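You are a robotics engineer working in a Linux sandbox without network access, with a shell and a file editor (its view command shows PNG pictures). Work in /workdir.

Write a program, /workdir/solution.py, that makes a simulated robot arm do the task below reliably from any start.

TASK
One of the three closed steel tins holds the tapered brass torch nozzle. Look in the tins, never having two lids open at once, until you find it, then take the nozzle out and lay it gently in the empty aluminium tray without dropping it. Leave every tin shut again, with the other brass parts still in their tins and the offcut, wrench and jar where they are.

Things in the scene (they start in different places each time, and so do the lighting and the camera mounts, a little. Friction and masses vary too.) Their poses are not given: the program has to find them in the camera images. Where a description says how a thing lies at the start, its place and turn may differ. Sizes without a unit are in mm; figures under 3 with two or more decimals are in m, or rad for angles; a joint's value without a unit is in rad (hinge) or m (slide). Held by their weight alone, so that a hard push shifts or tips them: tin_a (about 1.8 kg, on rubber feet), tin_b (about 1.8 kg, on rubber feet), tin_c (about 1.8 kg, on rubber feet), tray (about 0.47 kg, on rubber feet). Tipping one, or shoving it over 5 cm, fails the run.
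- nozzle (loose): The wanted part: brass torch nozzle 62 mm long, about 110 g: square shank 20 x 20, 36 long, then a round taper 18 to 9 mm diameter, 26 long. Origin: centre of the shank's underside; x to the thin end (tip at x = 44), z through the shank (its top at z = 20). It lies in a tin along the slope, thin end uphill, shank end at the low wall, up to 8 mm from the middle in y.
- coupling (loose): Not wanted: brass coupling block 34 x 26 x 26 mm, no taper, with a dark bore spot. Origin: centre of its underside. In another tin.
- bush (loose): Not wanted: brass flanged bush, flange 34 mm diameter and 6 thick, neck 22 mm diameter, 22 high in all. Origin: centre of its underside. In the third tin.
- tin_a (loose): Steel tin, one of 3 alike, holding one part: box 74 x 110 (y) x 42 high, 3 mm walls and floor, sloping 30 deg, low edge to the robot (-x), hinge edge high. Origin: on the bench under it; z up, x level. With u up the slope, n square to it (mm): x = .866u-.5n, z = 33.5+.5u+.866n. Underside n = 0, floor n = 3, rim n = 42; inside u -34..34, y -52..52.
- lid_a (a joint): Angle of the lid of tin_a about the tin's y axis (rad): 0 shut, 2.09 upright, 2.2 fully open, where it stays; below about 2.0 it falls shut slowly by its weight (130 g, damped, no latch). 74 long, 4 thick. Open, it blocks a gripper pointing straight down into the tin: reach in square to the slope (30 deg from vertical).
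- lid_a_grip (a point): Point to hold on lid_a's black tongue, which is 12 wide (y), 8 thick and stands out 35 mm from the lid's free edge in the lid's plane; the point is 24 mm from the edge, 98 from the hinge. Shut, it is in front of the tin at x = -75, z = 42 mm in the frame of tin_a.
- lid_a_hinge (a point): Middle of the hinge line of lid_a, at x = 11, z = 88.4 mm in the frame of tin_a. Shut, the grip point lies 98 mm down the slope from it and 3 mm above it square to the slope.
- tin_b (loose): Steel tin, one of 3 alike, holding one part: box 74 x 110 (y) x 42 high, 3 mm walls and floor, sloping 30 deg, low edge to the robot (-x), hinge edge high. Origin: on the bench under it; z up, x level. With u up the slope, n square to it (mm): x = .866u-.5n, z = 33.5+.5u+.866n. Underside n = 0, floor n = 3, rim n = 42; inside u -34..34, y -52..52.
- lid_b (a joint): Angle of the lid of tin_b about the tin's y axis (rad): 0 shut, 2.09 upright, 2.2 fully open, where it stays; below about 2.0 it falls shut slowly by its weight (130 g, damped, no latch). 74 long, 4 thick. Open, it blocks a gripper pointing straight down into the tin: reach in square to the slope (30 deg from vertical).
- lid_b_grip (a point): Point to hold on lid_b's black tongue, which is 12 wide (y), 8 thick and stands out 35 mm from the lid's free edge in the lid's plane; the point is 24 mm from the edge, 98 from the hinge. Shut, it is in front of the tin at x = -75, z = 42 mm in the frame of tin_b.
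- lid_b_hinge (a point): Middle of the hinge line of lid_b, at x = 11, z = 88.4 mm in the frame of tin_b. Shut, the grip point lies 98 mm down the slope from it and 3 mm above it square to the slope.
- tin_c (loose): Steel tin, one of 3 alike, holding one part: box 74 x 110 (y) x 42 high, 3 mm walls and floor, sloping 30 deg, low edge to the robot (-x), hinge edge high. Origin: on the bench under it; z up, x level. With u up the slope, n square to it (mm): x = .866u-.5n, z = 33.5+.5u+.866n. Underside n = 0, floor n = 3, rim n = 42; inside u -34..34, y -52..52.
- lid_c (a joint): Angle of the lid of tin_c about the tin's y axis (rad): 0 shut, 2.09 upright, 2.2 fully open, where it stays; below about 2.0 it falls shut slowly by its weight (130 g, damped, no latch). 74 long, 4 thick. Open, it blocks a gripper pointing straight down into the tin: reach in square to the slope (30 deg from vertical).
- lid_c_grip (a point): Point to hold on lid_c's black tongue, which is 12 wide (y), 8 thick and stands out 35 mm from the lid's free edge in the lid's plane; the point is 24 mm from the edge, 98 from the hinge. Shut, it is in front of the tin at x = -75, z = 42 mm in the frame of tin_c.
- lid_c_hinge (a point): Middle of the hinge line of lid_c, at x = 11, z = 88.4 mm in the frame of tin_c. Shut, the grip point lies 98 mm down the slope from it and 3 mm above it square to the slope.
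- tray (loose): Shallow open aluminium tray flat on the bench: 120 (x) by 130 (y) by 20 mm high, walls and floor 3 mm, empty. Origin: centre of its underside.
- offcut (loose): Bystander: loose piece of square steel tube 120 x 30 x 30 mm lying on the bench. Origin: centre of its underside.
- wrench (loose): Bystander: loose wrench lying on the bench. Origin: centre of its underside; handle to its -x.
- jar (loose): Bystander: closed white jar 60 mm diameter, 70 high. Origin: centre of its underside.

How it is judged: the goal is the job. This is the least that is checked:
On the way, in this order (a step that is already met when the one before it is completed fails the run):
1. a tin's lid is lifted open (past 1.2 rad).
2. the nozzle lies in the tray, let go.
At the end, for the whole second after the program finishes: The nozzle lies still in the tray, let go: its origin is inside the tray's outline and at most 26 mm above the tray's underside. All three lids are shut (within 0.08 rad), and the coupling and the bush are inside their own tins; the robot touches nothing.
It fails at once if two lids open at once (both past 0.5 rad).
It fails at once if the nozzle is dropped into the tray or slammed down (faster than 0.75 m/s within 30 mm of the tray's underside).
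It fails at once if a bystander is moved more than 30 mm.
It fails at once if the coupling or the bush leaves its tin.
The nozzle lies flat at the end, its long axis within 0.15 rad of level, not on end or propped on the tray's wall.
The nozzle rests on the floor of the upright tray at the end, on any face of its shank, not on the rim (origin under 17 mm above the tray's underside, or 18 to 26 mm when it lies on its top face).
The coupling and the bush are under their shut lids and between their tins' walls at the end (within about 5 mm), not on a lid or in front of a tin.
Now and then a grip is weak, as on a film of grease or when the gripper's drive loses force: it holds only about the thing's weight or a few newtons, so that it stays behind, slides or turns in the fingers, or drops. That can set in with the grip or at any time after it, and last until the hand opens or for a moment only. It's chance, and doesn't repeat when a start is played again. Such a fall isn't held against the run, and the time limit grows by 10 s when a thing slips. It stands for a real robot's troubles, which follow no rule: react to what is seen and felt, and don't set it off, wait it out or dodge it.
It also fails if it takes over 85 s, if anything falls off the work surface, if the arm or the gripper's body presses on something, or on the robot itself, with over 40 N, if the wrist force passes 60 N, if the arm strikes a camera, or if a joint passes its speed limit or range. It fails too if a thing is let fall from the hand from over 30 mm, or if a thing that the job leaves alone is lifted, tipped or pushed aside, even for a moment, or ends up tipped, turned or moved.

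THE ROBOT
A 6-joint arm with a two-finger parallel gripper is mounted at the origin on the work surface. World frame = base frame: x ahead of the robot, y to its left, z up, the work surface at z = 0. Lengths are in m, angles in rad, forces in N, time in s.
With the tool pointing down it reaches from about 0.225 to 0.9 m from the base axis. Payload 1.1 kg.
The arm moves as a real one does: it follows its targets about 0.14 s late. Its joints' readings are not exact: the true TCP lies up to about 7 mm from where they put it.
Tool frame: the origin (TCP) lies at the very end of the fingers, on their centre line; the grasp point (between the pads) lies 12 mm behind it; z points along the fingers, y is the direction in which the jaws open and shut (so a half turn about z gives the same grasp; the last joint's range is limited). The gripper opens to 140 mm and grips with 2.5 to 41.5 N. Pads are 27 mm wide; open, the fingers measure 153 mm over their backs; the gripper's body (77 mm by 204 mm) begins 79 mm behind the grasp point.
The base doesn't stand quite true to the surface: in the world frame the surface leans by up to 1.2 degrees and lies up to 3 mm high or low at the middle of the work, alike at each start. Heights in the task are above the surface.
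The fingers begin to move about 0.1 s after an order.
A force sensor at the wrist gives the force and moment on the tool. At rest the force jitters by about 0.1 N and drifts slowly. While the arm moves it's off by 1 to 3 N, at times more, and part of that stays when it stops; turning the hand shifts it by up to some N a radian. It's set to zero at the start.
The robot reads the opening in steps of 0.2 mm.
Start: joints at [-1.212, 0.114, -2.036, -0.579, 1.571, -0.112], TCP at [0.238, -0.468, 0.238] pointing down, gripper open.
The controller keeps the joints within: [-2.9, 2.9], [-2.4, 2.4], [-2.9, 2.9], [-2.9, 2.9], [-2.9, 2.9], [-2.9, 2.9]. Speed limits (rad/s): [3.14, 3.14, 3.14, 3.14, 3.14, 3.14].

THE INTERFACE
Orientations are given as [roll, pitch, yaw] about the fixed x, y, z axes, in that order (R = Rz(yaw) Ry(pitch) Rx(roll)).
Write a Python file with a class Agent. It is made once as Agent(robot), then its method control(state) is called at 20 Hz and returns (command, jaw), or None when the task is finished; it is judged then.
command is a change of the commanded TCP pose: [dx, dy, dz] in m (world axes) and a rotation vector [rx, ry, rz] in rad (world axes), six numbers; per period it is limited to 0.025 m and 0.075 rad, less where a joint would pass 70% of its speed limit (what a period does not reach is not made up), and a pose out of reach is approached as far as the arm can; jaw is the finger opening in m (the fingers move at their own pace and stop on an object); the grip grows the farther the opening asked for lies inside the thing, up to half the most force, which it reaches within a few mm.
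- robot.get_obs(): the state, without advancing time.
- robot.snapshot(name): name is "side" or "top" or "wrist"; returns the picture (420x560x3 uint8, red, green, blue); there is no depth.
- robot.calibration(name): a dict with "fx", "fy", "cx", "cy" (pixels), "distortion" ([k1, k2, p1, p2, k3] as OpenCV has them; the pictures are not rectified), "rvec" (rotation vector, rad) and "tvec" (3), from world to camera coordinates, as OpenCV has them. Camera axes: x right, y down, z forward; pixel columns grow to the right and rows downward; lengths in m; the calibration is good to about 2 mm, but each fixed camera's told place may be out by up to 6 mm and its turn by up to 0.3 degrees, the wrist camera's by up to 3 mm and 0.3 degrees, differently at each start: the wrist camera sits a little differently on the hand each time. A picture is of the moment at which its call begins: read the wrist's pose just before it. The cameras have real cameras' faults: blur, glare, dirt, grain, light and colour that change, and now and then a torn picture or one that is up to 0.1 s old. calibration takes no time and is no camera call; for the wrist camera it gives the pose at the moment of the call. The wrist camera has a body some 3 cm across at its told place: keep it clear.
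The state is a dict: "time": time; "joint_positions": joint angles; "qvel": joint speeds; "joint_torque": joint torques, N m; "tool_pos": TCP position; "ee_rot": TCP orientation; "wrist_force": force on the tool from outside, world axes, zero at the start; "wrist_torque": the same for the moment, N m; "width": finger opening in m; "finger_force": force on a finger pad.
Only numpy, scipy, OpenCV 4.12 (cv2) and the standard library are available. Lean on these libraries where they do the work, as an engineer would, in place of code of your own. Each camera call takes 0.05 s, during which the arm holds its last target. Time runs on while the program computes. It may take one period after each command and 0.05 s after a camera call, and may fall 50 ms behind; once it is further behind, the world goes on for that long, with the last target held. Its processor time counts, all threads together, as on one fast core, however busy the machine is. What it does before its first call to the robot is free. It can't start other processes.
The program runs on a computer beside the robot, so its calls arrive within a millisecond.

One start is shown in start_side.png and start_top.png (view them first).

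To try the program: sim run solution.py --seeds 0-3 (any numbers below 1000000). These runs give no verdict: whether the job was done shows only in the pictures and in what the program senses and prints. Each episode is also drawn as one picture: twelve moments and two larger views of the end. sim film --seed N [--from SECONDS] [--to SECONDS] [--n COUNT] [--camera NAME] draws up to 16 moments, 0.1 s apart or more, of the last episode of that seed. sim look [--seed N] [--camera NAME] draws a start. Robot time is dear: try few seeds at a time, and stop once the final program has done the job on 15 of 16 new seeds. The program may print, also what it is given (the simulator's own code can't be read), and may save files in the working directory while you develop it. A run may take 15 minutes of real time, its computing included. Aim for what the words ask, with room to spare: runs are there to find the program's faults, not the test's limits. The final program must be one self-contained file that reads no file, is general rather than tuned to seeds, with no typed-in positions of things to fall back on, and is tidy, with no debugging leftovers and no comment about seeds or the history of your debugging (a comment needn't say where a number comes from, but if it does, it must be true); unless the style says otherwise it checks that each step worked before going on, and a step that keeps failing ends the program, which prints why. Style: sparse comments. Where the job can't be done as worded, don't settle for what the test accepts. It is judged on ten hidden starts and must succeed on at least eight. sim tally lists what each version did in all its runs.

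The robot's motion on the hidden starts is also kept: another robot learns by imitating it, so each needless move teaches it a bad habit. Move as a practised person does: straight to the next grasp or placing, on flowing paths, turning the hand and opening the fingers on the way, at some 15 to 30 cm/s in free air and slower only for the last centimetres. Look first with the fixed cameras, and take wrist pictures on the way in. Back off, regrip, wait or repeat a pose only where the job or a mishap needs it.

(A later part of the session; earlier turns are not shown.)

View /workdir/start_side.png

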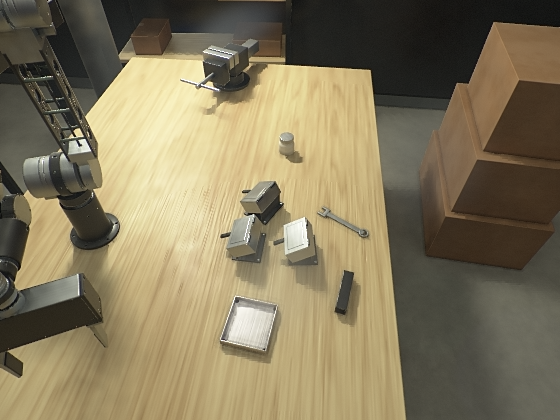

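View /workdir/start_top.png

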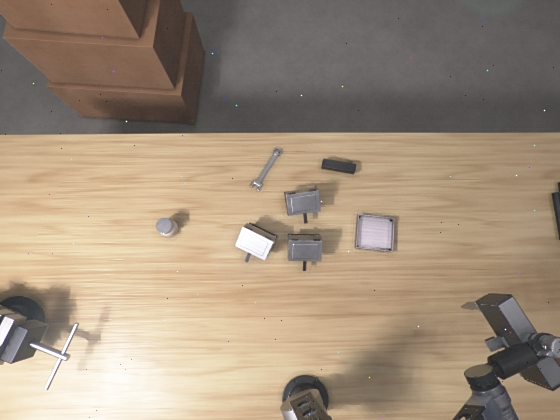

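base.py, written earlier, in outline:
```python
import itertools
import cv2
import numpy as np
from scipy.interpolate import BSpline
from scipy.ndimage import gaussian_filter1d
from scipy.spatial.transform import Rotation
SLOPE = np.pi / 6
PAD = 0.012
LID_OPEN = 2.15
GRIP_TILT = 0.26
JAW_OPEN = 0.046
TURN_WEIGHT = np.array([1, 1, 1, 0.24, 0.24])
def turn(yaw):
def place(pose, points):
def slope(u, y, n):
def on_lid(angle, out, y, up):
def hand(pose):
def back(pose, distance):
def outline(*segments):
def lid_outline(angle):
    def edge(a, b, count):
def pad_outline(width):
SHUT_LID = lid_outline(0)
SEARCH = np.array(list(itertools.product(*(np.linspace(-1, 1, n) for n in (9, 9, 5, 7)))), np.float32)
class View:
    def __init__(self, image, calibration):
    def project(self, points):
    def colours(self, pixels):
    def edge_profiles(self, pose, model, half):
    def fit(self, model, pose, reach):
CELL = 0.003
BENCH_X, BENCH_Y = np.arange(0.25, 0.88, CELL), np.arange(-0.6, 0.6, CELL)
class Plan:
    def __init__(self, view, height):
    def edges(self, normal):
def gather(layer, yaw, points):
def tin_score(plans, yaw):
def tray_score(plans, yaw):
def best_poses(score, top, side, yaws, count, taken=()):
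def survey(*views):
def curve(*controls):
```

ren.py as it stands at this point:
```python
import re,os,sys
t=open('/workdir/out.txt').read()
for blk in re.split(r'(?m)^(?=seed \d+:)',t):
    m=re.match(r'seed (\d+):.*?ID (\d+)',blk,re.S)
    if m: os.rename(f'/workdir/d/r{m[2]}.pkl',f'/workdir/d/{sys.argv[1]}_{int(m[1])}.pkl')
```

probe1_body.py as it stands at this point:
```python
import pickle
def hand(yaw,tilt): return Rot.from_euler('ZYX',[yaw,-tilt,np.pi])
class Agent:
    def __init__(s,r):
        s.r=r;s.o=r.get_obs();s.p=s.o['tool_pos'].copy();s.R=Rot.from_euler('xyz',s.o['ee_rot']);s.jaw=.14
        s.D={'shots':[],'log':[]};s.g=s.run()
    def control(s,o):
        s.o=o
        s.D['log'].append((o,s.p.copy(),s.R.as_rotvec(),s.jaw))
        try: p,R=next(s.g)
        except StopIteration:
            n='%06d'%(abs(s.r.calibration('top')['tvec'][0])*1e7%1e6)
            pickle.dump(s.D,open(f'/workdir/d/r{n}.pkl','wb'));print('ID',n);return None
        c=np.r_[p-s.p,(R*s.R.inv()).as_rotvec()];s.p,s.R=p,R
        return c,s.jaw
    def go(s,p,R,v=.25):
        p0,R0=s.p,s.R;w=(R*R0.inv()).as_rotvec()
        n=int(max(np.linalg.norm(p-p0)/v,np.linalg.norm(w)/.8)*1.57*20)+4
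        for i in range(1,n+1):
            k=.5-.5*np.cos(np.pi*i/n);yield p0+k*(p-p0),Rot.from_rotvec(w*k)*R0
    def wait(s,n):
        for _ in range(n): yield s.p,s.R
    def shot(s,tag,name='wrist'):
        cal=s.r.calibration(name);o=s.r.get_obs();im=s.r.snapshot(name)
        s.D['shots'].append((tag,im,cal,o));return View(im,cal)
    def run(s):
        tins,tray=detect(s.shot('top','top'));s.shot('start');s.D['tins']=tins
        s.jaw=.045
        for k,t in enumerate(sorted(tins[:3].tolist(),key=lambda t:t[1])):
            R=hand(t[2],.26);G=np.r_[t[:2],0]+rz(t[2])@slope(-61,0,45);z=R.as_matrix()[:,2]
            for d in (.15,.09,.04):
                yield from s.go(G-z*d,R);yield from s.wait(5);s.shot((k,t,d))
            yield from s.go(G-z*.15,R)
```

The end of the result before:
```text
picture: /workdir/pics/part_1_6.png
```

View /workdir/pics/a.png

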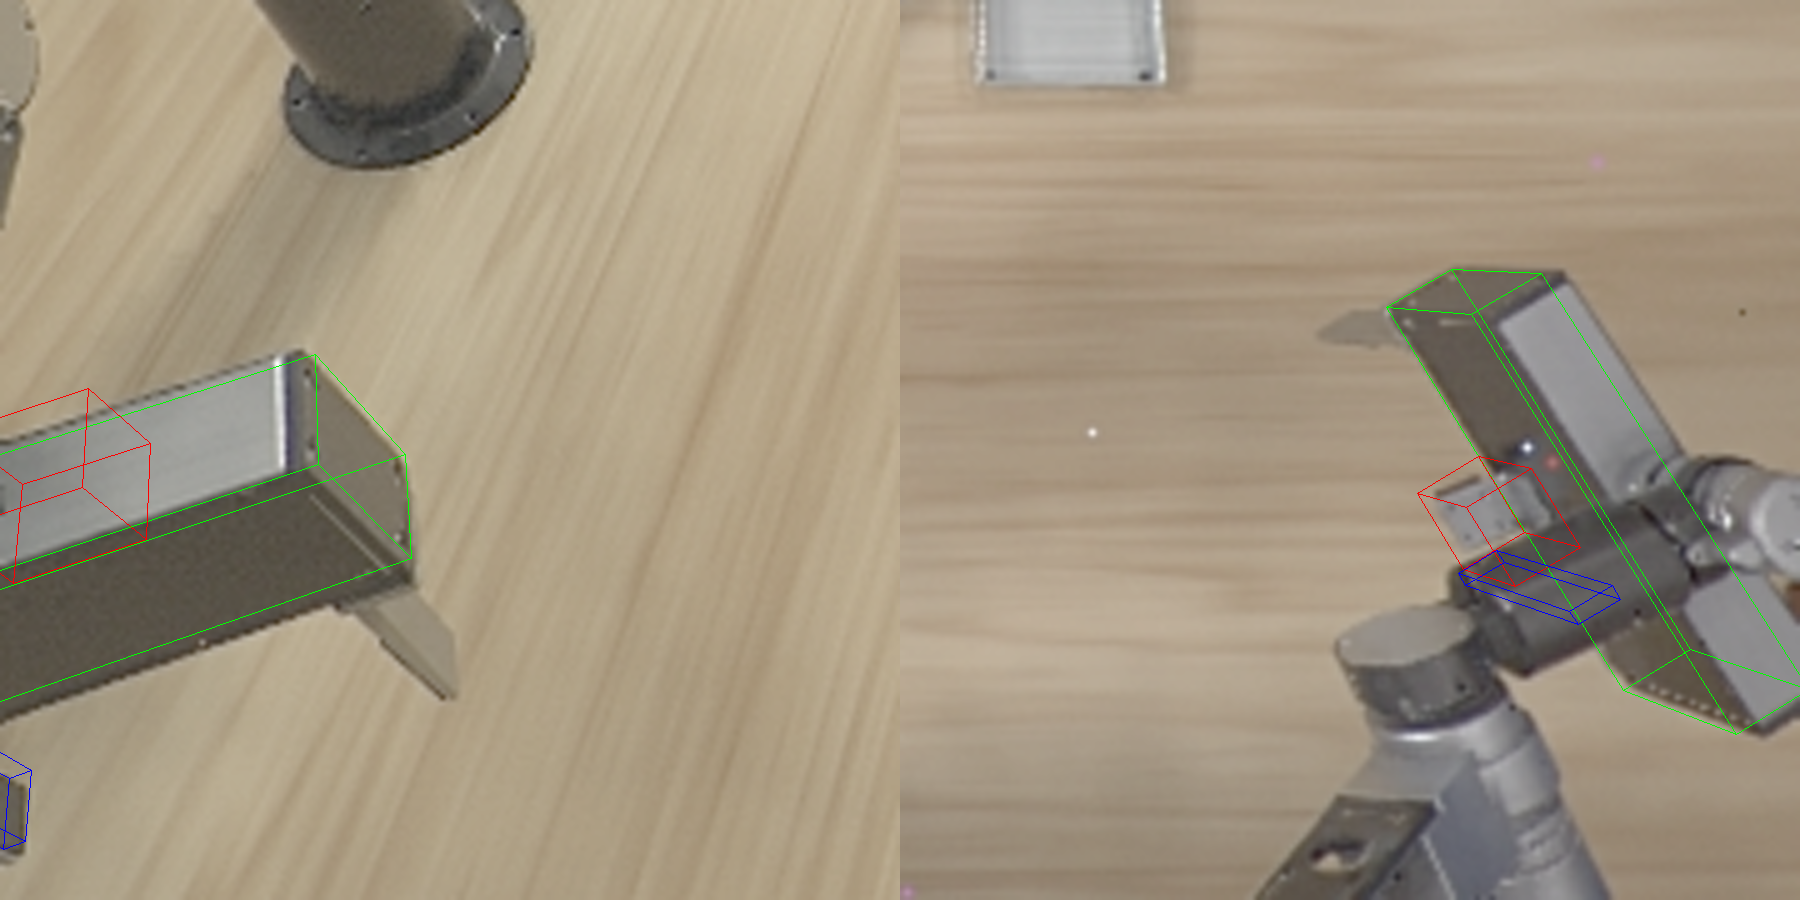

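```bash
cd /workdir; cat > extra.py <<'E'
from base import *
import copy
def within(view, origin, axes):
    v=copy.copy(view);v.centre=axes.T@(view.centre-origin);v.rotation=view.rotation@axes;return v
def floor_frame(tin):
    return place(tin,slope(0,0,3)),turn(tin[3])@Rotation.from_euler('y',-SLOPE).as_matrix()
LID_ANGLES=np.arange(0,2.25,.01)
def lid_marks():
    a=LID_ANGLES[:,None]
    def marks(out,y,up): return on_lid(a,*np.array(list(itertools.product(out,y,up))).T)
    return [(1,marks([74],[-52,-47,-42,-10,10,42,47,52],[0,4])),(0,marks([58,66,73],[-55,55],[2])),(0,marks([88,98,107],[-6,6],[3])),(1,marks([109],[-3,0,3],[-1,7]))]
LID_MARKS=lid_marks()
def lid_angle(view,tin):
    colour=np.log(cv2.GaussianBlur(view.image,(0,0),1.2).astype(np.float32)+12)
    both=cv2.transform(colour,np.array([[1/3,1/3,1/3],[1.5,0,-1.5]]))
    maps=[]
    for dx,dy in((1,0),(0,1)):
        e=cv2.magnitude(*cv2.split(cv2.Sobel(both,cv2.CV_32F,dx,dy,scale=1/8)));maps.append(cv2.dilate(e/(e+.03),np.ones((3,3))))
    s=np.array([cv2.remap(maps[k],view.project(place(tin,p)).astype(np.float32),None,cv2.INTER_LINEAR).mean(1) for k,p in LID_MARKS])
    score=(s.mean(0)+s.min(0))/2
    i=score.argmax();return LID_ANGLES[i],score[i],np.where(abs(LID_ANGLES-LID_ANGLES[i])>.12,score,0).max()
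def nozzle_outline(view,pose):
    x,y,_=turn(pose[3]).T@(view.centre-pose[:3])
    def h(hidden): return 0 if hidden else .02
    z=h(x<-.018)
    segs=[((-.018,-.008,z),(-.018,.008,z),6),((.044,-.003,.01),(.044,.003,.01),3)]
    for s in(-1,1):
        z=h(s*y>.01)
        segs+=[((-.016,s*.01,z),(.016,s*.01,z),10),((.022,s*.0083,.01),(.042,s*.0048,.01),7)]
    return outline(*segs)
NOZ=[[(x,y) for x in xs for y in ys] for xs,ys in(((-12,-7),(-4,4)),((-2,2),(-3,3)),((8,13),(-4,4)),((27,32,36),(-2,2)),((-10,0,10),(-18,)),((-10,0,10),(18,)),((28,38),(-13,13)))]
def find_nozzle(view,xs,ys,yaws):
    cell=xs[1]-xs[0];m=int(.045/cell)+1
    X=xs[0]+cell*np.arange(-m,len(xs)+m);Y=ys[0]+cell*np.arange(-m,len(ys)+m)
    grid=np.stack(np.meshgrid(X,Y,[.015],indexing='ij'),-1)[:,:,0]
    c=view.colours(view.project(grid));b=cv2.blur(np.log((c[...,0]+c[...,1])/(2*c[...,2])),(3,3))
    maps=[]
    for yaw in yaws:
        P=[sum(b[m+i:m+i+len(xs),m+j:m+j+len(ys)] for i,j in np.rint(np.array(p)@turn(yaw)[:2,:2].T/1000/cell).astype(int))/len(p) for p in NOZ]
        maps.append((np.min(P[:4],0)*3+np.mean(P[:4],0))/4-(np.max(P[4:],0)+np.mean(P[4:],0))/2)
    maps=np.array(maps);k,i,j=np.unravel_index(maps.argmax(),maps.shape)
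    pose=np.array([xs[i],ys[j],0,yaws[k]])
    p,q=view.fit(nozzle_outline(view,pose),pose,[.006,.004,.0005,.15])
    return p,maps.max(),q
if __name__=='__main__':
    import pickle,time
    np.set_printoptions(precision=1,suppress=True,linewidth=200)
    for f in('p2_2','p3_6','p3_7'):
        for tag,im,cal,c,o in pickle.load(open(f'd/{f}.pkl','rb'))['shots'][3:]:
            if tag[0] in('look','near','fall','shut','top'):
                v=View(im,cal);v.centre=c;t=time.process_time();r=lid_angle(v,tag[2]);t1=time.process_time()
                n=find_nozzle(within(v,*floor_frame(tag[2])),np.arange(-.02,-.008,.0015),np.arange(-.014,.014,.0015),np.linspace(-.2,.2,5)) if tag[0] in('look','near') else ''
                print(f,tag[:2],'%.2f %.2f %.2f'%r,n and (n[0]*1000,'%.2f %.2f'%n[1:]),'%.3f %.3f'%(t1-t,time.process_time()-t1))
E
python3 extra.py
```

```text
p2_2 ('top', 0) 2.12 0.54 0.40  0.011 0.000
p2_2 ('look', 0) 2.12 0.52 0.44 (array([-18.9,  -3.9,  -0.6, -30.3]), '0.44 0.84') 0.009 0.009
p2_2 ('near', 0) 1.50 0.39 0.39 (array([-16.9,  -4.7,   0.4, -10.5]), '0.52 0.95') 0.009 0.006
p2_2 ('shut', 0) 0.04 0.63 0.33  0.009 0.000
p2_2 ('top', 1) 2.11 0.60 0.39  0.010 0.000
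p2_2 ('look', 1) 2.10 0.65 0.43 (array([-10.8,   6.5,   0.5, 306.4]), '0.09 0.53') 0.011 0.006
p2_2 ('near', 1) 2.01 0.45 0.33 (array([ -9.7,   1.1,  -0.1, -29.7]), '0.02 0.44') 0.008 0.007
p2_2 ('shut', 1) 0.07 0.65 0.32  0.009 0.000
p2_2 ('top', 2) 2.11 0.65 0.42  0.009 0.000
p2_2 ('look', 2) 2.11 0.66 0.42 (array([-12. ,   4.8,  -0.6,  84.8]), '0.18 0.67') 0.009 0.006
p2_2 ('near', 2) 2.02 0.43 0.32 (array([-10.3,   4.4,  -0.5,  98.1]), '0.08 0.35') 0.008 0.006
p2_2 ('shut', 2) 0.07 0.69 0.32  0.008 0.000
p3_6 ('top', 0) 2.11 0.66 0.54  0.008 0.000
p3_6 ('look', 0) 2.11 0.66 0.45 (array([ -12. ,   -0.5,   -0.7, -221.6]), '0.03 0.37') 0.007 0.006
p3_6 ('shut', 0) 0.01 0.74 0.44  0.007 0.000
p3_6 ('top', 1) 2.11 0.66 0.54  0.008 0.000
p3_6 ('look', 1) 2.10 0.63 0.49 (array([-26. ,  -0.6,   0.3, -25.2]), '0.53 0.84') 0.008 0.007
p3_6 ('fall', 1) 1.24 0.73 0.54  0.009 0.000
p3_6 ('fall', 1) 0.74 0.67 0.65  0.009 0.000
p3_6 ('fall', 1) 0.43 0.77 0.71  0.009 0.000
p3_6 ('fall', 1) 0.05 0.78 0.62  0.008 0.000
p3_6 ('fall', 1) 0.05 0.79 0.63  0.008 0.000
p3_6 ('fall', 1) 0.05 0.79 0.62  0.008 0.000
p3_6 ('fall', 1) 0.05 0.79 0.62  0.008 0.000
p3_6 ('fall', 1) 0.05 0.79 0.62  0.008 0.000
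p3_6 ('fall', 1) 0.05 0.79 0.62  0.007 0.000
p3_6 ('fall', 1) 0.04 0.79 0.62  0.007 0.000
p3_6 ('fall', 1) 0.04 0.79 0.62  0.009 0.000
p3_6 ('fall', 1) 0.04 0.79 0.62  0.009 0.000
p3_6 ('top', 2) 2.11 0.65 0.56  0.009 0.000
p3_6 ('look', 2) 2.11 0.63 0.48 (array([-11.4,   8.4,  -0.6, 228.9]), '0.08 0.51') 0.009 0.006
p3_6 ('shut', 2) 0.01 0.72 0.41  0.008 0.000
p3_7 ('top', 0) 2.10 0.65 0.39  0.008 0.000
p3_7 ('look', 0) 2.10 0.60 0.43 (array([-27.1,   6.9,   0.4,  53. ]), '0.18 0.53') 0.009 0.007
p3_7 ('shut', 0) 0.04 0.72 0.38  0.008 0.000
p3_7 ('top', 1) 2.10 0.68 0.46  0.008 0.000
p3_7 ('look', 1) 2.10 0.62 0.45 (array([-13.2,  -7.1,   0.4, 235.2]), '0.08 0.44') 0.008 0.005
p3_7 ('fall', 1) 1.21 0.72 0.42  0.008 0.000
p3_7 ('fall', 1) 0.75 0.69 0.55  0.008 0.000
p3_7 ('fall', 1) 0.41 0.72 0.70  0.009 0.000
p3_7 ('fall', 1) 0.04 0.70 0.54  0.009 0.000
p3_7 ('fall', 1) 0.03 0.71 0.58  0.007 0.000
p3_7 ('fall', 1) 0.03 0.70 0.58  0.007 0.000
p3_7 ('fall', 1) 0.04 0.70 0.56  0.007 0.000
p3_7 ('fall', 1) 0.04 0.71 0.55  0.007 0.000
p3_7 ('fall', 1) 0.03 0.71 0.57  0.007 0.000
p3_7 ('fall', 1) 0.03 0.71 0.57  0.008 0.000
p3_7 ('fall', 1) 0.04 0.72 0.54  0.009 0.000
p3_7 ('fall', 1) 0.03 0.72 0.58  0.009 0.000
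p3_7 ('top', 2) 2.11 0.69 0.46  0.008 0.000
p3_7 ('look', 2) 2.10 0.70 0.39 (array([-26.2,   8.3,   0.5,  20.6]), '0.52 0.77') 0.007 0.005
p3_7 ('shut', 2) 0.01 0.71 0.42  0.008 0.000
```

```bash
cd /workdir; cat > solution.py <<'E'
"""Find the brass nozzle in three tins, lay it in the tray and leave every tin shut.

A thing's pose is (x, y, z, yaw). The hand's pose is (x, y, z, yaw, tilt), where
tilt leans the fingertips forward from straight down.
"""
import copy
import itertools
from dataclasses import dataclass

import cv2
import numpy as np
from scipy.interpolate import BSpline
from scipy.ndimage import gaussian_filter1d
from scipy.spatial.transform import Rotation

cv2.setNumThreads(1)

PERIOD = 0.05
TRIES = 4
SLOPE = np.pi / 6
PAD_DEPTH = 0.012
FLOOR = 0.003
TIP_GAP = 0.005
LID_OPEN, LID_STAYS, LID_SHUT = 2.18, 2.05, 0.12
TONGUE_TILT = 0.26
JAW_OPEN, JAW_LOOK, JAW_TONGUE, JAW_NOZZLE = 0.046, 0.06, 0.0117, 0.012
FREE_SPEED, LID_SPEED = 0.28, 0.2
BUMP_FORCE, TOUCH_FORCE = 20.0, 3.0
MARGIN = 0.018
GOOD_FIT, GOOD_LID, GOOD_BRASS = 0.6, 0.5, 0.3
POSE_METRIC = np.array([1, 1, 1, 0.24, 0.24])


class Failure(Exception):
    pass


# Geometry

def turn(yaw):
    c, s = np.cos(yaw), np.sin(yaw)
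    return np.array([[c, -s, 0], [s, c, 0], [0, 0, 1.0]])


def place(pose, points):
    return points @ turn(pose[3]).T + pose[:3]


def lattice(*axes):
    return np.array(list(itertools.product(*axes)), float)


def slope(u, y, n):
    """Tin frame point from mm up the slope, across it and square to it."""
    u, y, n = np.broadcast_arrays(u, y, n)
    c, s = np.cos(SLOPE), np.sin(SLOPE)
    return np.stack([c * u - s * n, y, 33.5 + s * u + c * n], -1) / 1000


def on_lid(angle, out, y, up):
    """Tin frame point from mm out from the hinge, along it and above the lid's underside."""
    c, s = np.cos(angle), np.sin(angle)
    return slope(37 - out * c + up * s, y, 42 + out * s + up * c)


def hand(pose):
    pose = np.asarray(pose)
    return Rotation.from_euler('ZYX', np.stack([pose[..., 3], -pose[..., 4], np.full_like(pose[..., 3], np.pi)], -1))


def back(pose, distance):
    yaw, tilt = pose[3:]
    return pose - distance * np.array([np.sin(tilt) * np.cos(yaw), np.sin(tilt) * np.sin(yaw), -np.cos(tilt), 0, 0])


@dataclass(eq=False)
class Tin:
    pose: np.ndarray
    angle: float = 0.0
    visited: bool = False

    def hand_at(self, u, n):
        return np.r_[place(self.pose, slope(u, 0, n)), self.pose[3], SLOPE]

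    def grip(self, angle, tilt, out=98):
        return back(np.r_[place(self.pose, on_lid(angle, out, 0, 3)), self.pose[3], tilt], -PAD_DEPTH)

    def floor(self):
        return place(self.pose, slope(0, 0, 3)), turn(self.pose[3]) @ Rotation.from_euler('y', -SLOPE).as_matrix()

    def solid(self):
        across = np.linspace(-55, 55, 6)
        box = np.vstack([lattice([-37, 37], across, [0, 21, 42]), lattice([-12, 12], [-55, 55], [0, 21, 42])])
        lid = np.vstack([lattice([0, 25, 50, 74], across, [4]), lattice([92, 109], [0], [3])])
        return place(self.pose, np.vstack([slope(*box.T), on_lid(self.angle, *lid.T)]))


def tray_solid(tray):
    span = np.linspace(-1, 1, 9)
    rim = np.vstack([lattice([-1, 1], span, [1]), lattice(span, [-1, 1], [1])])
    return place(tray, rim * [0.0585, 0.0635, 0.018])


# Edge models: sample points with their tangents

def outline(*segments):
    points, tangents = [], []
    for a, b, count in segments:
        a, b = np.asarray(a, float), np.asarray(b, float)
        points += [a + (b - a) * (k + 0.5) / count for k in range(count)]
        tangents += [(b - a) / np.linalg.norm(b - a)] * count
    return np.array(points), np.array(tangents)


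def shut_lid_outline():
    segments = [(slope(-72, -4, 49), slope(-72, 4, 49), 6), (slope(37, -50, 46), slope(37, 50, 46), 8)]
    for side in (-1, 1):
        segments += [(slope(-35, 55 * side, 46), slope(35, 55 * side, 46), 14),
                     (slope(-37, 10 * side, 46), slope(-37, 53 * side, 46), 8),
                     (slope(-40, 5.7 * side, 49), slope(-70, 5.7 * side, 49), 8)]
    return outline(*segments)


def tray_outline():
    segments = []
    for side, wall in itertools.product((-1, 1), (0, 0.003)):
        x, y = side * (0.06 - wall), side * (0.065 - wall)
        segments += [((x, -0.055, 0.02), (x, 0.055, 0.02), 10), ((-0.05, y, 0.02), (0.05, y, 0.02), 10)]
    return outline(*segments)


def pad_outline(width):
    segments = []
    for y in (-width / 2, width / 2):
        segments += [((-0.01, y, -0.002), (0.009, y, -0.002), 10), ((-0.0125, y, -0.005), (-0.0125, y, -0.05), 10)]
    return outline(*segments)


def nozzle_outline(eye):
    """The nozzle's silhouette from a point given in its own frame."""
    z = 0 if eye[0] < -0.018 else 0.02
    segments = [((-0.018, -0.008, z), (-0.018, 0.008, z), 6), ((0.044, -0.003, 0.01), (0.044, 0.003, 0.01), 3)]
    for side in (-1, 1):
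        z = 0 if side * eye[1] > 0.01 else 0.02
        segments += [((-0.016, side * 0.01, z), (0.016, side * 0.01, z), 10),
                     ((0.022, side * 0.0083, 0.01), (0.042, side * 0.0048, 0.01), 7)]
    return outline(*segments)


SHUT_LID, TRAY_RIM = shut_lid_outline(), tray_outline()


# Pictures

SEARCH = lattice(*(np.linspace(-1, 1, n) for n in (9, 9, 5, 7)))
GREY_AND_TINT = np.array([[1 / 3, 1 / 3, 1 / 3], [1.5, 0, -1.5]])


class View:
    def __init__(self, image, calibration):
        self.image = image
        self.lens = calibration
        self.rotation = Rotation.from_rotvec(calibration['rvec']).as_matrix()
        self.centre = -self.rotation.T @ calibration['tvec']

    def within(self, origin, axes):
        view = copy.copy(self)
        view.centre, view.rotation = (self.centre - origin) @ axes, self.rotation @ axes
        return view

    def project(self, points):
        lens = self.lens
        q = (points - self.centre) @ self.rotation.T
        x, y = q[..., 0] / q[..., 2], q[..., 1] / q[..., 2]
        k1, k2, p1, p2, k3 = lens['distortion']
        r = np.minimum(x * x + y * y, 1.5)
        gain = 1 + r * (k1 + r * (k2 + r * k3))
        return np.stack([lens['fx'] * (x * gain + 2 * p1 * x * y + p2 * (r + 2 * x * x)) + lens['cx'],
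                         lens['fy'] * (y * gain + 2 * p2 * x * y + p1 * (r + 2 * y * y)) + lens['cy']], -1)

    def colours(self, pixels):
        return cv2.remap(self.image, pixels.astype(np.float32), None, cv2.INTER_LINEAR).astype(np.float32) + 12

    def rectified(self, xs, ys, height):
        return self.colours(self.project(np.stack(np.meshgrid(xs, ys, [height], indexing='ij'), -1)[:, :, 0]))

    def edge_profiles(self, model, pose, half):
        """Edge strength across each model point, and how the points move with the pose."""
        points, tangents = model
        pixels = self.project(place(pose, points))
        along = self.project(place(pose, points + 1e-3 * tangents)) - pixels
        along /= np.linalg.norm(along, axis=1, keepdims=True)
        across = along[:, ::-1] * [1, -1]
        jacobian = np.stack([((self.project(place(pose + step, points)) - pixels) * across).sum(1)
                             for step in np.eye(4) * 1e-4], 1) / 1e-4
        line = pixels[:, None] + np.arange(-half, half + 1)[:, None] * across[:, None]
        colour = sum(self.colours(line + k * along[:, None]) for k in (-1.5, 0, 1.5))
        change = gaussian_filter1d(colour, 1.2, axis=1, order=1) / gaussian_filter1d(colour, 6, axis=1)
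        return np.linalg.norm(change @ GREY_AND_TINT.T, axis=2), jacobian

    def fit(self, model, pose, reach):
        """The pose, within about reach of the guess, and the share of model points found on edges."""
        pose, reach = np.array(pose, float), np.array(reach, float)
        rows = np.arange(len(model[0]))
        for half, blur, share in ((36, 2.0, 1.0), (14, 1.0, 0.3)):
            edges, jacobian = self.edge_profiles(model, pose, half)
            score = gaussian_filter1d(edges / (edges + 0.03), blur, axis=1)
            steps = SEARCH * reach * share
            index = np.clip(steps @ jacobian.T + half + 0.5, 0, 2 * half).astype(int)
            pose += steps[score.take(index + rows * (2 * half + 1)).sum(1).argmax()]
        edges, jacobian = self.edge_profiles(model, pose, 8)
        offsets = np.arange(-7, 8)
        peaks = edges[:, 1:-1] * (edges[:, 1:-1] >= np.maximum(edges[:, :-2], edges[:, 2:]))
        step = np.zeros(4)
        for spread in (2.5, 2, 1.5, 1.5, 1.2, 1.2):
            i = (peaks * np.exp(-0.5 * ((offsets - (jacobian @ step)[:, None]) / spread) ** 2)).argmax(1)
            a, b, c = edges[rows, i], edges[rows, i + 1], edges[rows, i + 2]
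            found = offsets[i] + np.clip(0.5 * (a - c) / np.minimum(a - 2 * b + c, -1e-6), -1, 1)
            weighted = jacobian.T * (b / (b + 0.03) / (1 + ((found - jacobian @ step) / (0.5 * spread)) ** 2))
            step = np.linalg.solve(weighted @ jacobian + np.diag(reach ** -2), weighted @ found)
        return pose + step, np.mean((abs(found - jacobian @ step) < 1.5) & (b > 0.012))


# Survey with the fixed cameras

CELL = 0.003
BENCH_X, BENCH_Y = np.arange(0.25, 0.88, CELL), np.arange(-0.6, 0.6, CELL)


class Layer:
    """A picture redrawn on a level plane over the bench."""

    def __init__(self, view, height):
        both = cv2.transform(np.log(view.rectified(BENCH_X, BENCH_Y, height)), GREY_AND_TINT)
        self.grey = both[..., 0].copy()
        both = cv2.GaussianBlur(both, (0, 0), 0.7)
        dx, dy = cv2.Sobel(both, -1, 0, 1, scale=1 / 8), cv2.Sobel(both, -1, 1, 0, scale=1 / 8)
        self.tensor = [(a * b).sum(2) for a, b in ((dx, dx), (dx, dy), (dy, dy))]

    def edges(self, normal):
        c, s = float(np.cos(normal)), float(np.sin(normal))
        xx, xy, yy = self.tensor
        strength = np.sqrt(np.maximum(xx * (c * c) + xy * (2 * c * s) + yy * (s * s), 0))
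        return strength / (strength + 0.06)


def gather(grid, yaw, points, cell=CELL):
    """Mean of the grid under a turned pattern of points, for every place of the pattern."""
    cells = np.rint(points @ turn(yaw).T / cell).astype(int)
    return sum(np.roll(grid, (-i, -j), (0, 1)) for i, j, _ in cells) / len(cells)


def tin_score(layers, yaw):
    tongue, low, middle, high = layers[1:]
    score = 6 * gather(low.edges(yaw), yaw, slope(-37, [-48, -33, -18, 18, 33, 48], 46))
    score += 4 * gather(high.edges(yaw), yaw, slope(37, [-45, -15, 15, 45], 46))
    for layer, u in ((low, -28), (middle, 0), (high, 28)):
        score += 2 * gather(layer.edges(yaw + np.pi / 2), yaw, slope(u, [-55, 55], 46))
    left, centre, right = (gather(tongue.grey, yaw, slope([-48, -57, -66], y, 46)) for y in (-13, 0, 13))
    return score / 16 + np.clip(np.minimum(left, right) - centre, -0.1, 0.35)


def tray_score(layers, yaw):
    span = np.linspace(-0.05, 0.05, 6)
    ends, flanks = layers[0].edges(yaw), layers[0].edges(yaw + np.pi / 2)
    walls = [gather(ends, yaw, lattice([x], span, [0])) for x in (-0.06, 0.06)]
    walls += [gather(flanks, yaw, lattice(span, [y], [0])) for y in (-0.065, 0.065)]
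    return (sum(walls) + 2 * np.min(walls, 0)) / 6


def best_poses(score, top, side, yaws, count, taken=()):
    slack = np.ones((7, 7), np.uint8)
    maps = np.array([score(top, yaw) + 0.7 * cv2.dilate(score(side, yaw), slack) for yaw in yaws])
    best, poses = maps.max(0), list(taken)
    for _ in range(count):
        for pose in poses:
            best[np.hypot(BENCH_X[:, None] - pose[0], BENCH_Y - pose[1]) < 0.11] = 0
        i, j = np.unravel_index(best.argmax(), best.shape)
        poses.append(np.array([BENCH_X[i], BENCH_Y[j], 0, yaws[maps[:, i, j].argmax()]]))
    return poses[len(taken):], best[i, j]


def survey(*views):
    top, side = ([Layer(view, z) for z in (0.02, 0.045, 0.057, 0.072, 0.087)] for view in views)
    tins, weakest_tin = best_poses(tin_score, top, side, np.linspace(-1.1, 1.1, 23), 3)
    (tray,), tray_match = best_poses(tray_score, top, side, np.linspace(-0.8, 0.8, 17), 1, tins)
    return tins, tray, weakest_tin > 1.25 and tray_match > 0.85


# Lid angle and nozzle

LID_ANGLES = np.arange(0, 2.25, 0.01)
LID_MARKS = [(axis, on_lid(LID_ANGLES[:, None], *lattice(*marks).T)) for axis, *marks in (
    (1, [74], [-52, -47, -42, -10, 10, 42, 47, 52], [0, 4]), (0, [58, 66, 73], [-55, 55], [2]),
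    (0, [88, 98, 107], [-6, 6], [3]), (1, [109], [-3, 0, 3], [-1, 7]))]
ON_NOZZLE = [lattice(xs, ys, [0]) / 1000 for xs, ys in (
    ([-12, -7], [-4, 4]), ([-2, 2], [-3, 3]), ([8, 13], [-4, 4]), ([27, 32, 36], [-2, 2]))]
BESIDE_NOZZLE = [lattice(xs, ys, [0]) / 1000 for xs, ys in (
    ([-10, 0, 10], [-18]), ([-10, 0, 10], [18]), ([28, 38], [-13, 13]))]


def lid_angle(view, tin):
    """The lid's angle in a wrist picture taken in line with the tin, or None."""
    both = cv2.transform(np.log(cv2.GaussianBlur(view.image, (0, 0), 1.2).astype(np.float32) + 12), GREY_AND_TINT)
    edges = [cv2.magnitude(*cv2.split(cv2.Sobel(both, -1, 1 - axis, axis, scale=1 / 8))) for axis in (0, 1)]
    edges = [cv2.dilate(edge / (edge + 0.03), None) for edge in edges]
    marks = np.array([cv2.remap(edges[axis], view.project(place(tin.pose, points)).astype(np.float32), None,
                                cv2.INTER_LINEAR).mean(1) for axis, points in LID_MARKS])
    score = (marks.mean(0) + marks.min(0)) / 2
    return LID_ANGLES[score.argmax()] if score.max() > GOOD_LID else None


def match_nozzle(view, centre, span, yaws, cell=0.0015):
    """Best nozzle pose on the view's plane z = 0, and how brassy shank and taper are against their flanks."""
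    rim = int(0.045 / cell)
    xs, ys = (c + cell * np.arange(-int(s / cell) - rim, int(s / cell) + rim + 1) for c, s in zip(centre, span))
    red, green, blue = cv2.split(view.rectified(xs, ys, 0.015))
    brass = cv2.blur(np.log((red + green) / (2 * blue)), (3, 3))
    maps = []
    for yaw in yaws:
        on, beside = (np.array([gather(brass, yaw, points, cell)[rim:-rim, rim:-rim] for points in group])
                      for group in (ON_NOZZLE, BESIDE_NOZZLE))
        maps.append((3 * on.min(0) + on.mean(0)) / 4 - (beside.max(0) + beside.mean(0)) / 2)
    k, i, j = np.unravel_index(np.argmax(maps), np.shape(maps))
    return np.array([xs[rim + i], ys[rim + j], 0, yaws[k]]), maps[k][i, j]


def fit_nozzle(view, pose):
    eye = (view.centre - pose[:3]) @ turn(pose[3])
    return view.fit(nozzle_outline(eye), pose, [0.007, 0.005, 0.0005, 0.15])


# Paths

def curve(*controls):
    degree = min(3, len(controls) - 1)
    knots = np.r_[[0] * degree, np.linspace(0, 1, len(controls) - degree + 1), [1] * degree]
    return BSpline(knots, np.array(controls), degree)(np.linspace(0, 1, 121))


def schedule(path, speed, creep, creep_length):
    """Time and distance left at each point of a path, slowing for bends and for its end."""
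    steps = np.diff(path * POSE_METRIC, axis=0)
    lengths = np.maximum(np.linalg.norm(steps, axis=1), 1e-7)
    left = np.r_[np.cumsum(lengths[::-1])[::-1], 0]
    bend = np.linalg.norm(np.diff(steps / lengths[:, None], axis=0), axis=1) / lengths[1:]
    limit = np.minimum(speed, creep + 4 * np.maximum(left - creep_length, 0))
    limit[1:-1] = np.minimum(limit[1:-1], np.sqrt(1.2 / (bend + 1e-6)))
    limit[[0, -1]] = 0
    for i, length in enumerate(lengths):
        limit[i + 1] = min(limit[i + 1], np.sqrt(limit[i] ** 2 + 1.8 * length))
    for i, length in reversed(list(enumerate(lengths))):
        limit[i] = min(limit[i], np.sqrt(limit[i + 1] ** 2 + 1.6 * length))
    return np.r_[0, np.cumsum(2 * lengths / (limit[1:] + limit[:-1]))], left


def hand_boxes(jaw):
    """Lower and upper corners in the tool frame of body, drive, wrist, camera and fingers or load."""
    boxes = [((-22, -102, -190), (22, 102, -91)), ((-60, -25, -190), (0, 25, -100)),
             ((-40, -40, -300), (40, 40, -190)), ((20, -36, -195), (91, 4, -153))]
    gap = jaw * 500
    for side in (-1, 1):
        for thickness, reach in ((8, 0), (16, -45)):
            near, far = sorted((side * gap, side * (gap + thickness)))
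            boxes.append(((-14, near, -91), (14, far, reach)))
    if jaw == JAW_NOZZLE:
        boxes.append(((-40, -10, -15), (40, 10, 5)))
    return np.array(boxes) / 1000


def crowding(poses, solids, jaw):
    """How far the hand comes within the margin of any solid point, for each pose."""
    local = (solids - poses[:, None, :3]) @ hand(poses).as_matrix()
    local = np.ascontiguousarray(local.transpose(2, 0, 1), np.float32)
    nearest = np.inf
    for low, high in hand_boxes(jaw).astype(np.float32)[..., None, None]:
        outside = np.maximum(np.maximum(low - local, local - high), 0)
        nearest = np.minimum(nearest, (outside ** 2).sum(0).min(1))
    return np.maximum(MARGIN - np.sqrt(nearest), 0)


class Agent:
    def __init__(self, robot):
        self.robot = robot
        self.state = robot.get_obs()
        self.pose = np.r_[self.state['tool_pos'], self.state['ee_rot'][2], 0]
        self.sent = self.pose.copy()
        self.shift = np.zeros(5)
        self.velocity = np.zeros(3)
        self.jaw = self.state['width']
        self.mount_error = np.zeros(3)
        self.bench = 0.0
        self.tins, self.tray = [], None
        self.steps = self.job()

    def control(self, state):
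        self.velocity = (state['tool_pos'] - self.state['tool_pos']) / max(state['time'] - self.state['time'], PERIOD)
        self.state = state
        try:
            next(self.steps)
        except StopIteration:
            return None
        except Failure as why:
            print('Stopped:', why)
            return None
        step = self.pose - self.sent
        step /= max(1, np.linalg.norm(step[:3]) / 0.024, np.linalg.norm(step[3:]) / 0.07)
        rotation = hand(self.sent + step) * hand(self.sent).inv()
        self.sent = self.sent + step
        return np.r_[step[:3], rotation.as_rotvec()], self.jaw

    def job(self):
        self.find_things()
        self.calibrate_wrist()
        found = False
        while not found:
            waiting = [tin for tin in self.tins if not tin.visited]
            if not waiting:
                raise Failure('the nozzle was not seen in any tin')
            tin = min(waiting, key=lambda tin: np.linalg.norm(tin.pose[:2] - self.pose[:2]))
            yield from self.move_lid(tin, LID_OPEN)
            tin.visited = True
            nozzle = yield from self.look_inside(tin)
            found = nozzle is not None
            if found:
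                yield from self.transfer(tin, nozzle)
            yield from self.move_lid(tin, 0)
        yield from self.follow(curve(self.pose, back(self.pose, 0.07)), creep=FREE_SPEED)
        print('Done: the nozzle is in the tray and the tins are shut')

    # Looking

    def picture(self, name='wrist'):
        calibration = self.robot.calibration(name)
        view = View(self.robot.snapshot(name), calibration)
        if name == 'wrist':
            view.centre -= hand(self.pose).apply(self.mount_error)
        return view

    def find_things(self):
        for _ in range(TRIES):
            tins, self.tray, sure = survey(self.picture('top'), self.picture('side'))
            if sure:
                self.tins = [Tin(pose) for pose in tins]
                return
        raise Failure('the fixed cameras do not show three tins and a tray')

    def calibrate_wrist(self):
        """The pads show how the camera really sits on the hand."""
        axes = Rotation.from_euler('xyz', self.state['ee_rot']).as_matrix()
        for _ in range(TRIES):
            view = self.picture().within(self.state['tool_pos'], axes)
            pose, quality = view.fit(pad_outline(self.state['width']), np.zeros(4), [0.004, 0.004, 0.004, 0.001])
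            if quality > 0.8:
                self.mount_error = pose[:3]
                return

    def sight(self, model, pose, reach):
        """Refine a pose from the moving hand; the bench's known height tells how old the picture is."""
        found, quality = self.picture().fit(model, pose, reach)
        if quality < GOOD_FIT:
            return False
        if self.velocity[2] < -0.03:
            found[:3] -= self.velocity * np.clip((found[2] - self.bench) / self.velocity[2], -0.05, 0.12)
        if abs(found[2] - self.bench) > 0.008:
            return False
        pose[:] = found
        return True

    # Moving

    def wait(self, seconds, until=lambda: False):
        end = self.state['time'] + seconds - PERIOD / 2
        while self.state['time'] < end and not until():
            yield

    def follow(self, path, speed=FREE_SPEED, creep=0.05, creep_length=0.0):
        """Run along a path, easing in any change of self.shift; yields the distance left."""
        times, left = schedule(path, speed, creep, creep_length)
        start, rest = self.state['time'] - PERIOD, self.state['wrist_force']
        self.shift, applied, now = np.zeros(5), np.zeros(5), 0
        while now < times[-1] or abs(self.shift - applied).max() > 5e-4:
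            if np.linalg.norm(self.state['wrist_force'] - rest) > BUMP_FORCE:
                self.pose[:3] = self.state['tool_pos']
                yield from self.wait(0.3)
                raise Failure('the hand ran into something')
            now = self.state['time'] - start
            applied += 0.35 * (self.shift - applied)
            self.pose = np.array([np.interp(now, times, column) for column in path.T]) + applied
            yield np.interp(now, times, left)

    def solids(self):
        return np.vstack([tin.solid() for tin in self.tins] + [tray_solid(self.tray)])

    def route(self, goal, enter):
        """The shortest clear curve that leaves and arrives along the fingers."""
        leave = np.clip(self.bench + 0.14 - self.pose[2], 0, 0.11)
        head = [self.pose] + ([back(self.pose, leave / 2), back(self.pose, leave)] if leave > 0.01 else [])
        tail = [back(goal, enter), back(goal, enter / 2), goal]
        solids, options = self.solids(), []
        for height, pull in itertools.product((0, 0.2, 0.26), (0, 0.12, 0.24)):
            middle = (head[-1] + tail[0]) / 2 * [1 - pull, 1 - pull, 1, 1, 1]
            controls = np.array(head + [middle] + tail)
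            inner = slice(max(len(head) - 1, 1), len(head) + 2)
            controls[inner, 2] = np.maximum(controls[inner, 2], height)
            path = curve(*controls)
            crowd = crowding(path[::4], solids, self.jaw)
            crowd = np.maximum(crowd - max(crowd[0], crowd[-1]), 0)
            options.append((np.linalg.norm(np.diff(path[:, :3], axis=0), axis=1).sum() + 20 * crowd.sum(), path))
            if len(options) == 1 and crowd.max() < 0.003:
                break
        return min(options, key=lambda option: option[0])[1]

    def approach(self, aim, enter, look, **pace):
        """Go to aim(), correcting it by look() on the way in; stops short if nothing is seen."""
        goal, seen, mark = aim(), False, min(enter - 0.02, 0.12)
        for left in self.follow(self.route(goal, enter), **pace):
            if 0.03 < left < mark:
                good = look()
                seen, mark = seen or good, left - (0.045 if good else 0.01)
                self.shift = aim() - goal
            elif left <= 0.03 and not seen:
                return
            yield left

    def release(self, jaw, clear):
        self.jaw = jaw
        yield from self.wait(0.6, lambda: self.state['width'] > clear)

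    def gripping(self):
        return self.state['finger_force'] > 0.2

    # Lids

    def move_lid(self, tin, target):
        for _ in range(TRIES):
            if not (yield from self.take_tongue(tin)):
                yield from self.watch_lid(tin)
            else:
                held = yield from self.swing(tin, target)
                yield from self.release(*((JAW_LOOK, 0.055) if target else (JAW_OPEN, 0.022)))
                self.last_view = self.picture()
                angle = lid_angle(self.last_view, tin)
                if angle is None:
                    angle = lid_angle(self.picture(), tin)
                if held and angle is not None and (angle < LID_SHUT or angle > LID_STAYS - 0.1):
                    tin.angle = angle if angle > LID_SHUT else 0
                else:
                    yield from self.watch_lid(tin)
            if tin.angle > LID_STAYS if target else tin.angle == 0:
                return
        raise Failure('a lid would not ' + ('open' if target else 'shut'))

    def take_tongue(self, tin):
        def aim():
            return tin.grip(tin.angle, TONGUE_TILT)

        def look_shut():
            return self.sight(SHUT_LID, tin.pose, [0.018, 0.018, 0.014, 0.14])

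        def look_open():
            return (lid_angle(self.picture(), tin) or 0) > LID_STAYS - 0.15

        if np.linalg.norm(aim()[:3] - self.pose[:3]) > 0.025:
            self.jaw = JAW_OPEN
            yield from self.approach(aim, *((0.08, look_open) if tin.angle else (0.15, look_shut)))
            if np.linalg.norm(aim()[:3] - self.pose[:3]) > 0.01:
                return False
        else:
            goal = tin.grip(tin.angle, self.pose[4])
            if np.linalg.norm(goal[:3] - self.pose[:3]) > 0.008:
                yield from self.follow(curve(self.pose, goal))
        self.jaw = JAW_TONGUE
        if not tin.angle:
            yield from self.wait(0.15)
            pose, quality = self.picture().fit(SHUT_LID, tin.pose, [0.005, 0.005, 0.007, 0.02])
            if quality > GOOD_FIT:
                tin.pose, self.bench = pose, pose[2]
        yield from self.wait(0.7, lambda: self.gripping() and self.state['width'] < 0.0135)
        return self.gripping()

    def swing(self, tin, target):
        """Carry the tongue round the hinge, giving way along the hinge and along the lid."""
        hinge = place(tin.pose, on_lid(0, 0, 0, 0))
        across = turn(tin.pose[3])[:, 1]
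        share = np.linspace(0, 1, 81)
        angles = tin.angle + share * (max(target, 0.03) - tin.angle)
        tilts = self.pose[4] + share * ((SLOPE if target else TONGUE_TILT) - self.pose[4])
        path = np.array([tin.grip(angle, tilt) for angle, tilt in zip(angles, tilts)])
        path += np.outer(np.maximum(1 - 2 * share, 0), self.pose - path[0])
        rest, give, missed = self.free_force, np.zeros(2), 0
        for _ in self.follow(path, LID_SPEED, 0.04):
            missed = 0 if self.gripping() else missed + 1
            if missed > 1:
                return False
            radial = back(self.pose, PAD_DEPTH)[:3] - hinge
            radial -= across * (radial @ across)
            axes = np.array([across, radial / np.linalg.norm(radial)])
            force = axes @ (self.state['wrist_force'] - rest)
            give = np.clip(give + 1e-4 * (force - np.clip(force, -1.5, 1.5)), -0.004, 0.004)
            self.shift[:3] = give @ axes
            yield
        yield from self.wait(0.05)
        return True

    def watch_lid(self, tin):
        """Stand clear until the lid is at rest, shut or open."""
        yield from self.release(JAW_LOOK, 0.04)
        goal = tin.hand_at(10, 170)
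        yield from self.follow(curve(self.pose, back(self.pose, 0.05), goal))
        before = None
        for _ in range(25):
            yield from self.wait(0.2)
            self.last_view = self.picture()
            angle = lid_angle(self.last_view, tin)
            if None not in (angle, before) and abs(angle - before) < 0.025 and not LID_SHUT < angle < LID_STAYS - 0.1:
                tin.angle = angle if angle > LID_SHUT else 0
                return
            before = angle
        raise Failure('a lid cannot be seen at rest')

    # Nozzle

    def look_inside(self, tin):
        view = self.last_view.within(*tin.floor())
        pose, brass = match_nozzle(view, (-0.016, 0), (0.004, 0.014), np.linspace(-0.1, 0.1, 3))
        yield from ()
        return pose if brass > GOOD_BRASS else None

    def transfer(self, tin, nozzle):
        origin, axes = tin.floor()

        def aim():
            spot = place(nozzle, np.array([0.005, 0, TIP_GAP]))
            return np.r_[origin + axes @ spot, tin.pose[3], SLOPE]

        def look():
            view = self.picture().within(origin, axes)
            pose, quality = fit_nozzle(view, nozzle)
            if quality > GOOD_FIT:
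                nozzle[:] = pose
            return quality > GOOD_FIT

        self.jaw = JAW_OPEN
        yield from self.approach(aim, 0.11, look)
        self.jaw = JAW_NOZZLE
        yield from self.wait(0.6, lambda: self.state['finger_force'] > 15)
        yield from self.lay()

    def lay(self):
        solids = self.solids()
        options = lattice([0, -0.012, 0.012], [0, -0.015, 0.015], np.linspace(-1.6, 1.6, 17))

        def pose_for(x, y, swivel):
            yaw = self.pose[3] + swivel
            return np.r_[place(self.tray, np.array([x, y, 0])) - turn(yaw)[:, 0] * 0.008, yaw, 0] + [0, 0, FLOOR + TIP_GAP, 0, 0]

        self.tray[2] = self.bench
        poses = np.array([pose_for(*option) for option in options])
        cost = 10 * crowding(poses, solids, JAW_OPEN) + abs(options) @ [0.5, 0.5, 0.01]
        x, y, swivel = options[cost.argmin()]
        yaw = poses[cost.argmin(), 3]

        def aim():
            goal = pose_for(x, y, yaw - self.pose[3])
            goal[2] = self.bench + FLOOR + TIP_GAP - 0.007
            return goal

        def look():
            self.sight(TRAY_RIM, self.tray, [0.018, 0.018, 0.008, 0.12])
            return True

        forces = []
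        for left in self.approach(aim, 0.14, look, creep=0.022, creep_length=0.012):
            if self.state['width'] < 0.015:
                raise Failure('lost')
            forces.append(self.state['wrist_force'][2])
            if left < 0.05 and forces[-1] > np.median(forces[-8:]) + TOUCH_FORCE:
                self.pose[2] = self.state['tool_pos'][2]
                break
            yield
        yield from self.wait(0.05)
        yield from self.release(JAW_OPEN, 0.036)
        self.picture()
E
sed -i 's/rest, give, missed = self.free_force,/rest, give, missed = self.free_force,/; s/^        self.jaw = JAW_TONGUE$/        self.jaw, self.free_force = JAW_TONGUE, self.state["wrist_force"]/' solution.py
cat > devtail.py <<'E'

import pickle, sys
_Agent=Agent
def _spy(name,show):
    f=globals()[name]
    def g(*a,**k):
        r=f(*a,**k);_A.note(name,show(r));return r
    globals()[name]=g
_spy('lid_angle',lambda r:r)
_spy('match_nozzle',lambda r:((r[0]*1000).round(1),round(float(r[1]),2)))
_spy('fit_nozzle',lambda r:((r[0]*1000).round(1),round(float(r[1]),2)))
class Agent(_Agent):
    def __init__(s,r):
        global _A;_A=s
        np.set_printoptions(suppress=True,linewidth=200)
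        n='%06d'%(abs(r.calibration('top')['tvec'][0])*1e7%1e6);print('ID',n)
        s.f=open(f'/workdir/d/r{n}.pkl','wb');s.stack=''
        super().__init__(r)
    def note(s,*a): print('%.2f'%s.state['time'],*a)
    def where(s):
        g=s.steps;out=[]
        while g is not None and hasattr(g,'gi_code'): out.append(g.gi_code.co_name);g=g.gi_yieldfrom
        return '/'.join(out[1:])
    def control(s,o):
        r=super().control(o);w=s.where()
        top='/'.join(w.split('/')[:2])
        if top!=s.stack: s.note('>',top,'w=%.1f'%(o['width']*1000));s.stack=top
        pickle.dump(('log',o,s.pose.copy(),s.jaw,w),s.f);s.f.flush();return r
    def picture(s,name='wrist'):
        v=super().picture(name);fr=sys._getframe(1)
        pickle.dump(('pic',s.state['time'],fr.f_code.co_name,name,v.image,v.lens,v.centre,[(t.pose.copy(),t.angle) for t in s.tins],s.tray),s.f);return v
    def sight(s,model,pose,reach):
        p=pose.copy();r=super().sight(model,pose,reach);s.note('sight',r,((pose-p)*1000).round(1));return r
E
cat > run.sh <<'E'
cat solution.py devtail.py $3 > dev.py; sim run dev.py --seeds $1 > out.txt; python3 ren.py $2; cp out.txt d/$2_$1.txt
E
cat > ld.py <<'E'
import pickle,numpy as np,cv2
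from solution import *
np.set_printoptions(precision=1,suppress=True,linewidth=200)
def load(n):
    f=open(f'/workdir/d/{n}.pkl','rb');L=[];P=[]
    while True:
        try: x=pickle.load(f)
        except Exception: break
        if x[0]=='log': L.append(x[1:])
        else:
            v=View(x[4],x[5]);v.centre=x[6];v.t,v.who,v.name,v.tins,v.tray=x[1],x[2],x[3],x[7],x[8];P.append(v)
    return L,P
def trace(L,a,b,k=1):
    for o,p,j,w in [l for l in L if a<=l[0]['time']<=b][::k]: print('%.2f'%o['time'],w,o['tool_pos']*1000,(p[:3]-o['tool_pos'])*1000,'%.1f %.1f %.1f'%(j*1000,o['width']*1000,o['finger_force']),o['wrist_force'])
def sheet(P,cols=4,f='a',sc=1):
    I=[]
    for v in P:
        im=v.image[...,::-1].copy();cv2.putText(im,'%.2f %s'%(v.t,v.who),(5,20),0,.6,(0,0,255),2);I.append(cv2.resize(im,None,fx=sc,fy=sc,interpolation=cv2.INTER_AREA))
    I+=[I[0]*0]*(-len(I)%cols);cv2.imwrite(f'/workdir/pics/{f}.png',np.vstack([np.hstack(I[i:i+cols]) for i in range(0,len(I),cols)]))
E
bash run.sh 1-2 a; cat out.txt
```

```text
seed 1: ran (16.75 s, 0.25 s of it while the program computed)
  peaks (forces smoothed over 0.04 s; joint_speed as a share of its limit): {'wrist_N': 12.96, 'joint_speed': 0.26}
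  printed:
    ID 367554
    0.00 > move_lid/take_tongue w=139.6
    1.90 sight True [  3.1 -11.7  -0.  -48.7]
    2.10 sight True [ 1.3  0.3  0.  -2. ]
    3.05 > move_lid/swing w=12.1
    4.70 > move_lid/release w=11.9
    5.10 lid_angle 2.16
    5.10 match_nozzle (array([-19. ,  -1.5,   0. ,   0. ]), 0.58)
    5.10 > transfer/approach w=58.2
    5.65 fit_nozzle (array([-19.8,  -3.7,  -0.7,  13.1]), 0.91)
    5.85 fit_nozzle (array([-24.7,  -4.5,  -0.9,  16.3]), 0.98)
    6.30 > transfer/wait w=45.9
    6.60 > transfer/lay w=19.8
    8.60 sight True [  9.5 -19.    0.  -26.3]
    8.80 sight True [-0.2 11.1  0.  -0.5]
    10.15 > move_lid/take_tongue w=41.4
    12.20 lid_angle 2.2
    13.15 > move_lid/swing w=13.1
    14.65 > move_lid/release w=11.9
    14.85 lid_angle 0.01
    14.85 > follow w=25.3
    Done: the nozzle is in the tray and the tins are shut
    15.45 >  w=45.9
seed 2: ran (19.04 s, 0.24 s of it while the program computed)
  peaks (forces smoothed over 0.04 s; joint_speed as a share of its limit): {'wrist_N': 14.17, 'joint_speed': 0.49}
  printed:
    ID 176161
    0.00 > move_lid/take_tongue w=139.6
    1.64 sight True [  2.7   5.8   0.  -13.1]
    1.84 sight True [ -5.5  -7.8   0.  -19.2]
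    2.74 > move_lid/swing w=13.1
    4.84 > move_lid/release w=11.9
    5.24 lid_angle 2.15
    5.24 match_nozzle (array([-19. ,  -1.5,   0. ,   0. ]), 0.45)
    5.24 > transfer/approach w=58.2
    5.79 fit_nozzle (array([-20. ,  -4.8,  -0.4, -18.4]), 0.93)
    5.99 fit_nozzle (array([-17.2,  -5.1,  -0.9, -10.1]), 0.81)
    6.44 > transfer/wait w=45.9
    6.74 > transfer/lay w=19.8
    8.04 sight True [-1.9 -4.1  1.7 49.2]
    8.24 sight True [ 0.1 -0.9 -1.7 -4.4]
    9.49 > move_lid/take_tongue w=41.4
    10.79 lid_angle None
    10.89 lid_angle None
    10.99 > move_lid/watch_lid w=45.9
    12.14 lid_angle 2.18
    12.34 lid_angle 2.18
    12.34 > move_lid/take_tongue w=60.0
    12.94 lid_angle 2.2
    13.84 > move_lid/swing w=13.1
    15.34 > move_lid/release w=12.1
    15.54 lid_angle None
    15.54 lid_angle None
    15.54 > move_lid/watch_lid w=25.5
    16.94 lid_angle 0.02
    17.14 lid_angle 0.02
    17.14 > follow w=60.0
    Done: the nozzle is in the tray and the tins are shut
    17.74 >  w=60.0
seed 1 drawn, picture: /workdir/pics/film_46_1.png
seed 2 drawn, picture: /workdir/pics/film_46_2.png
2 run
```

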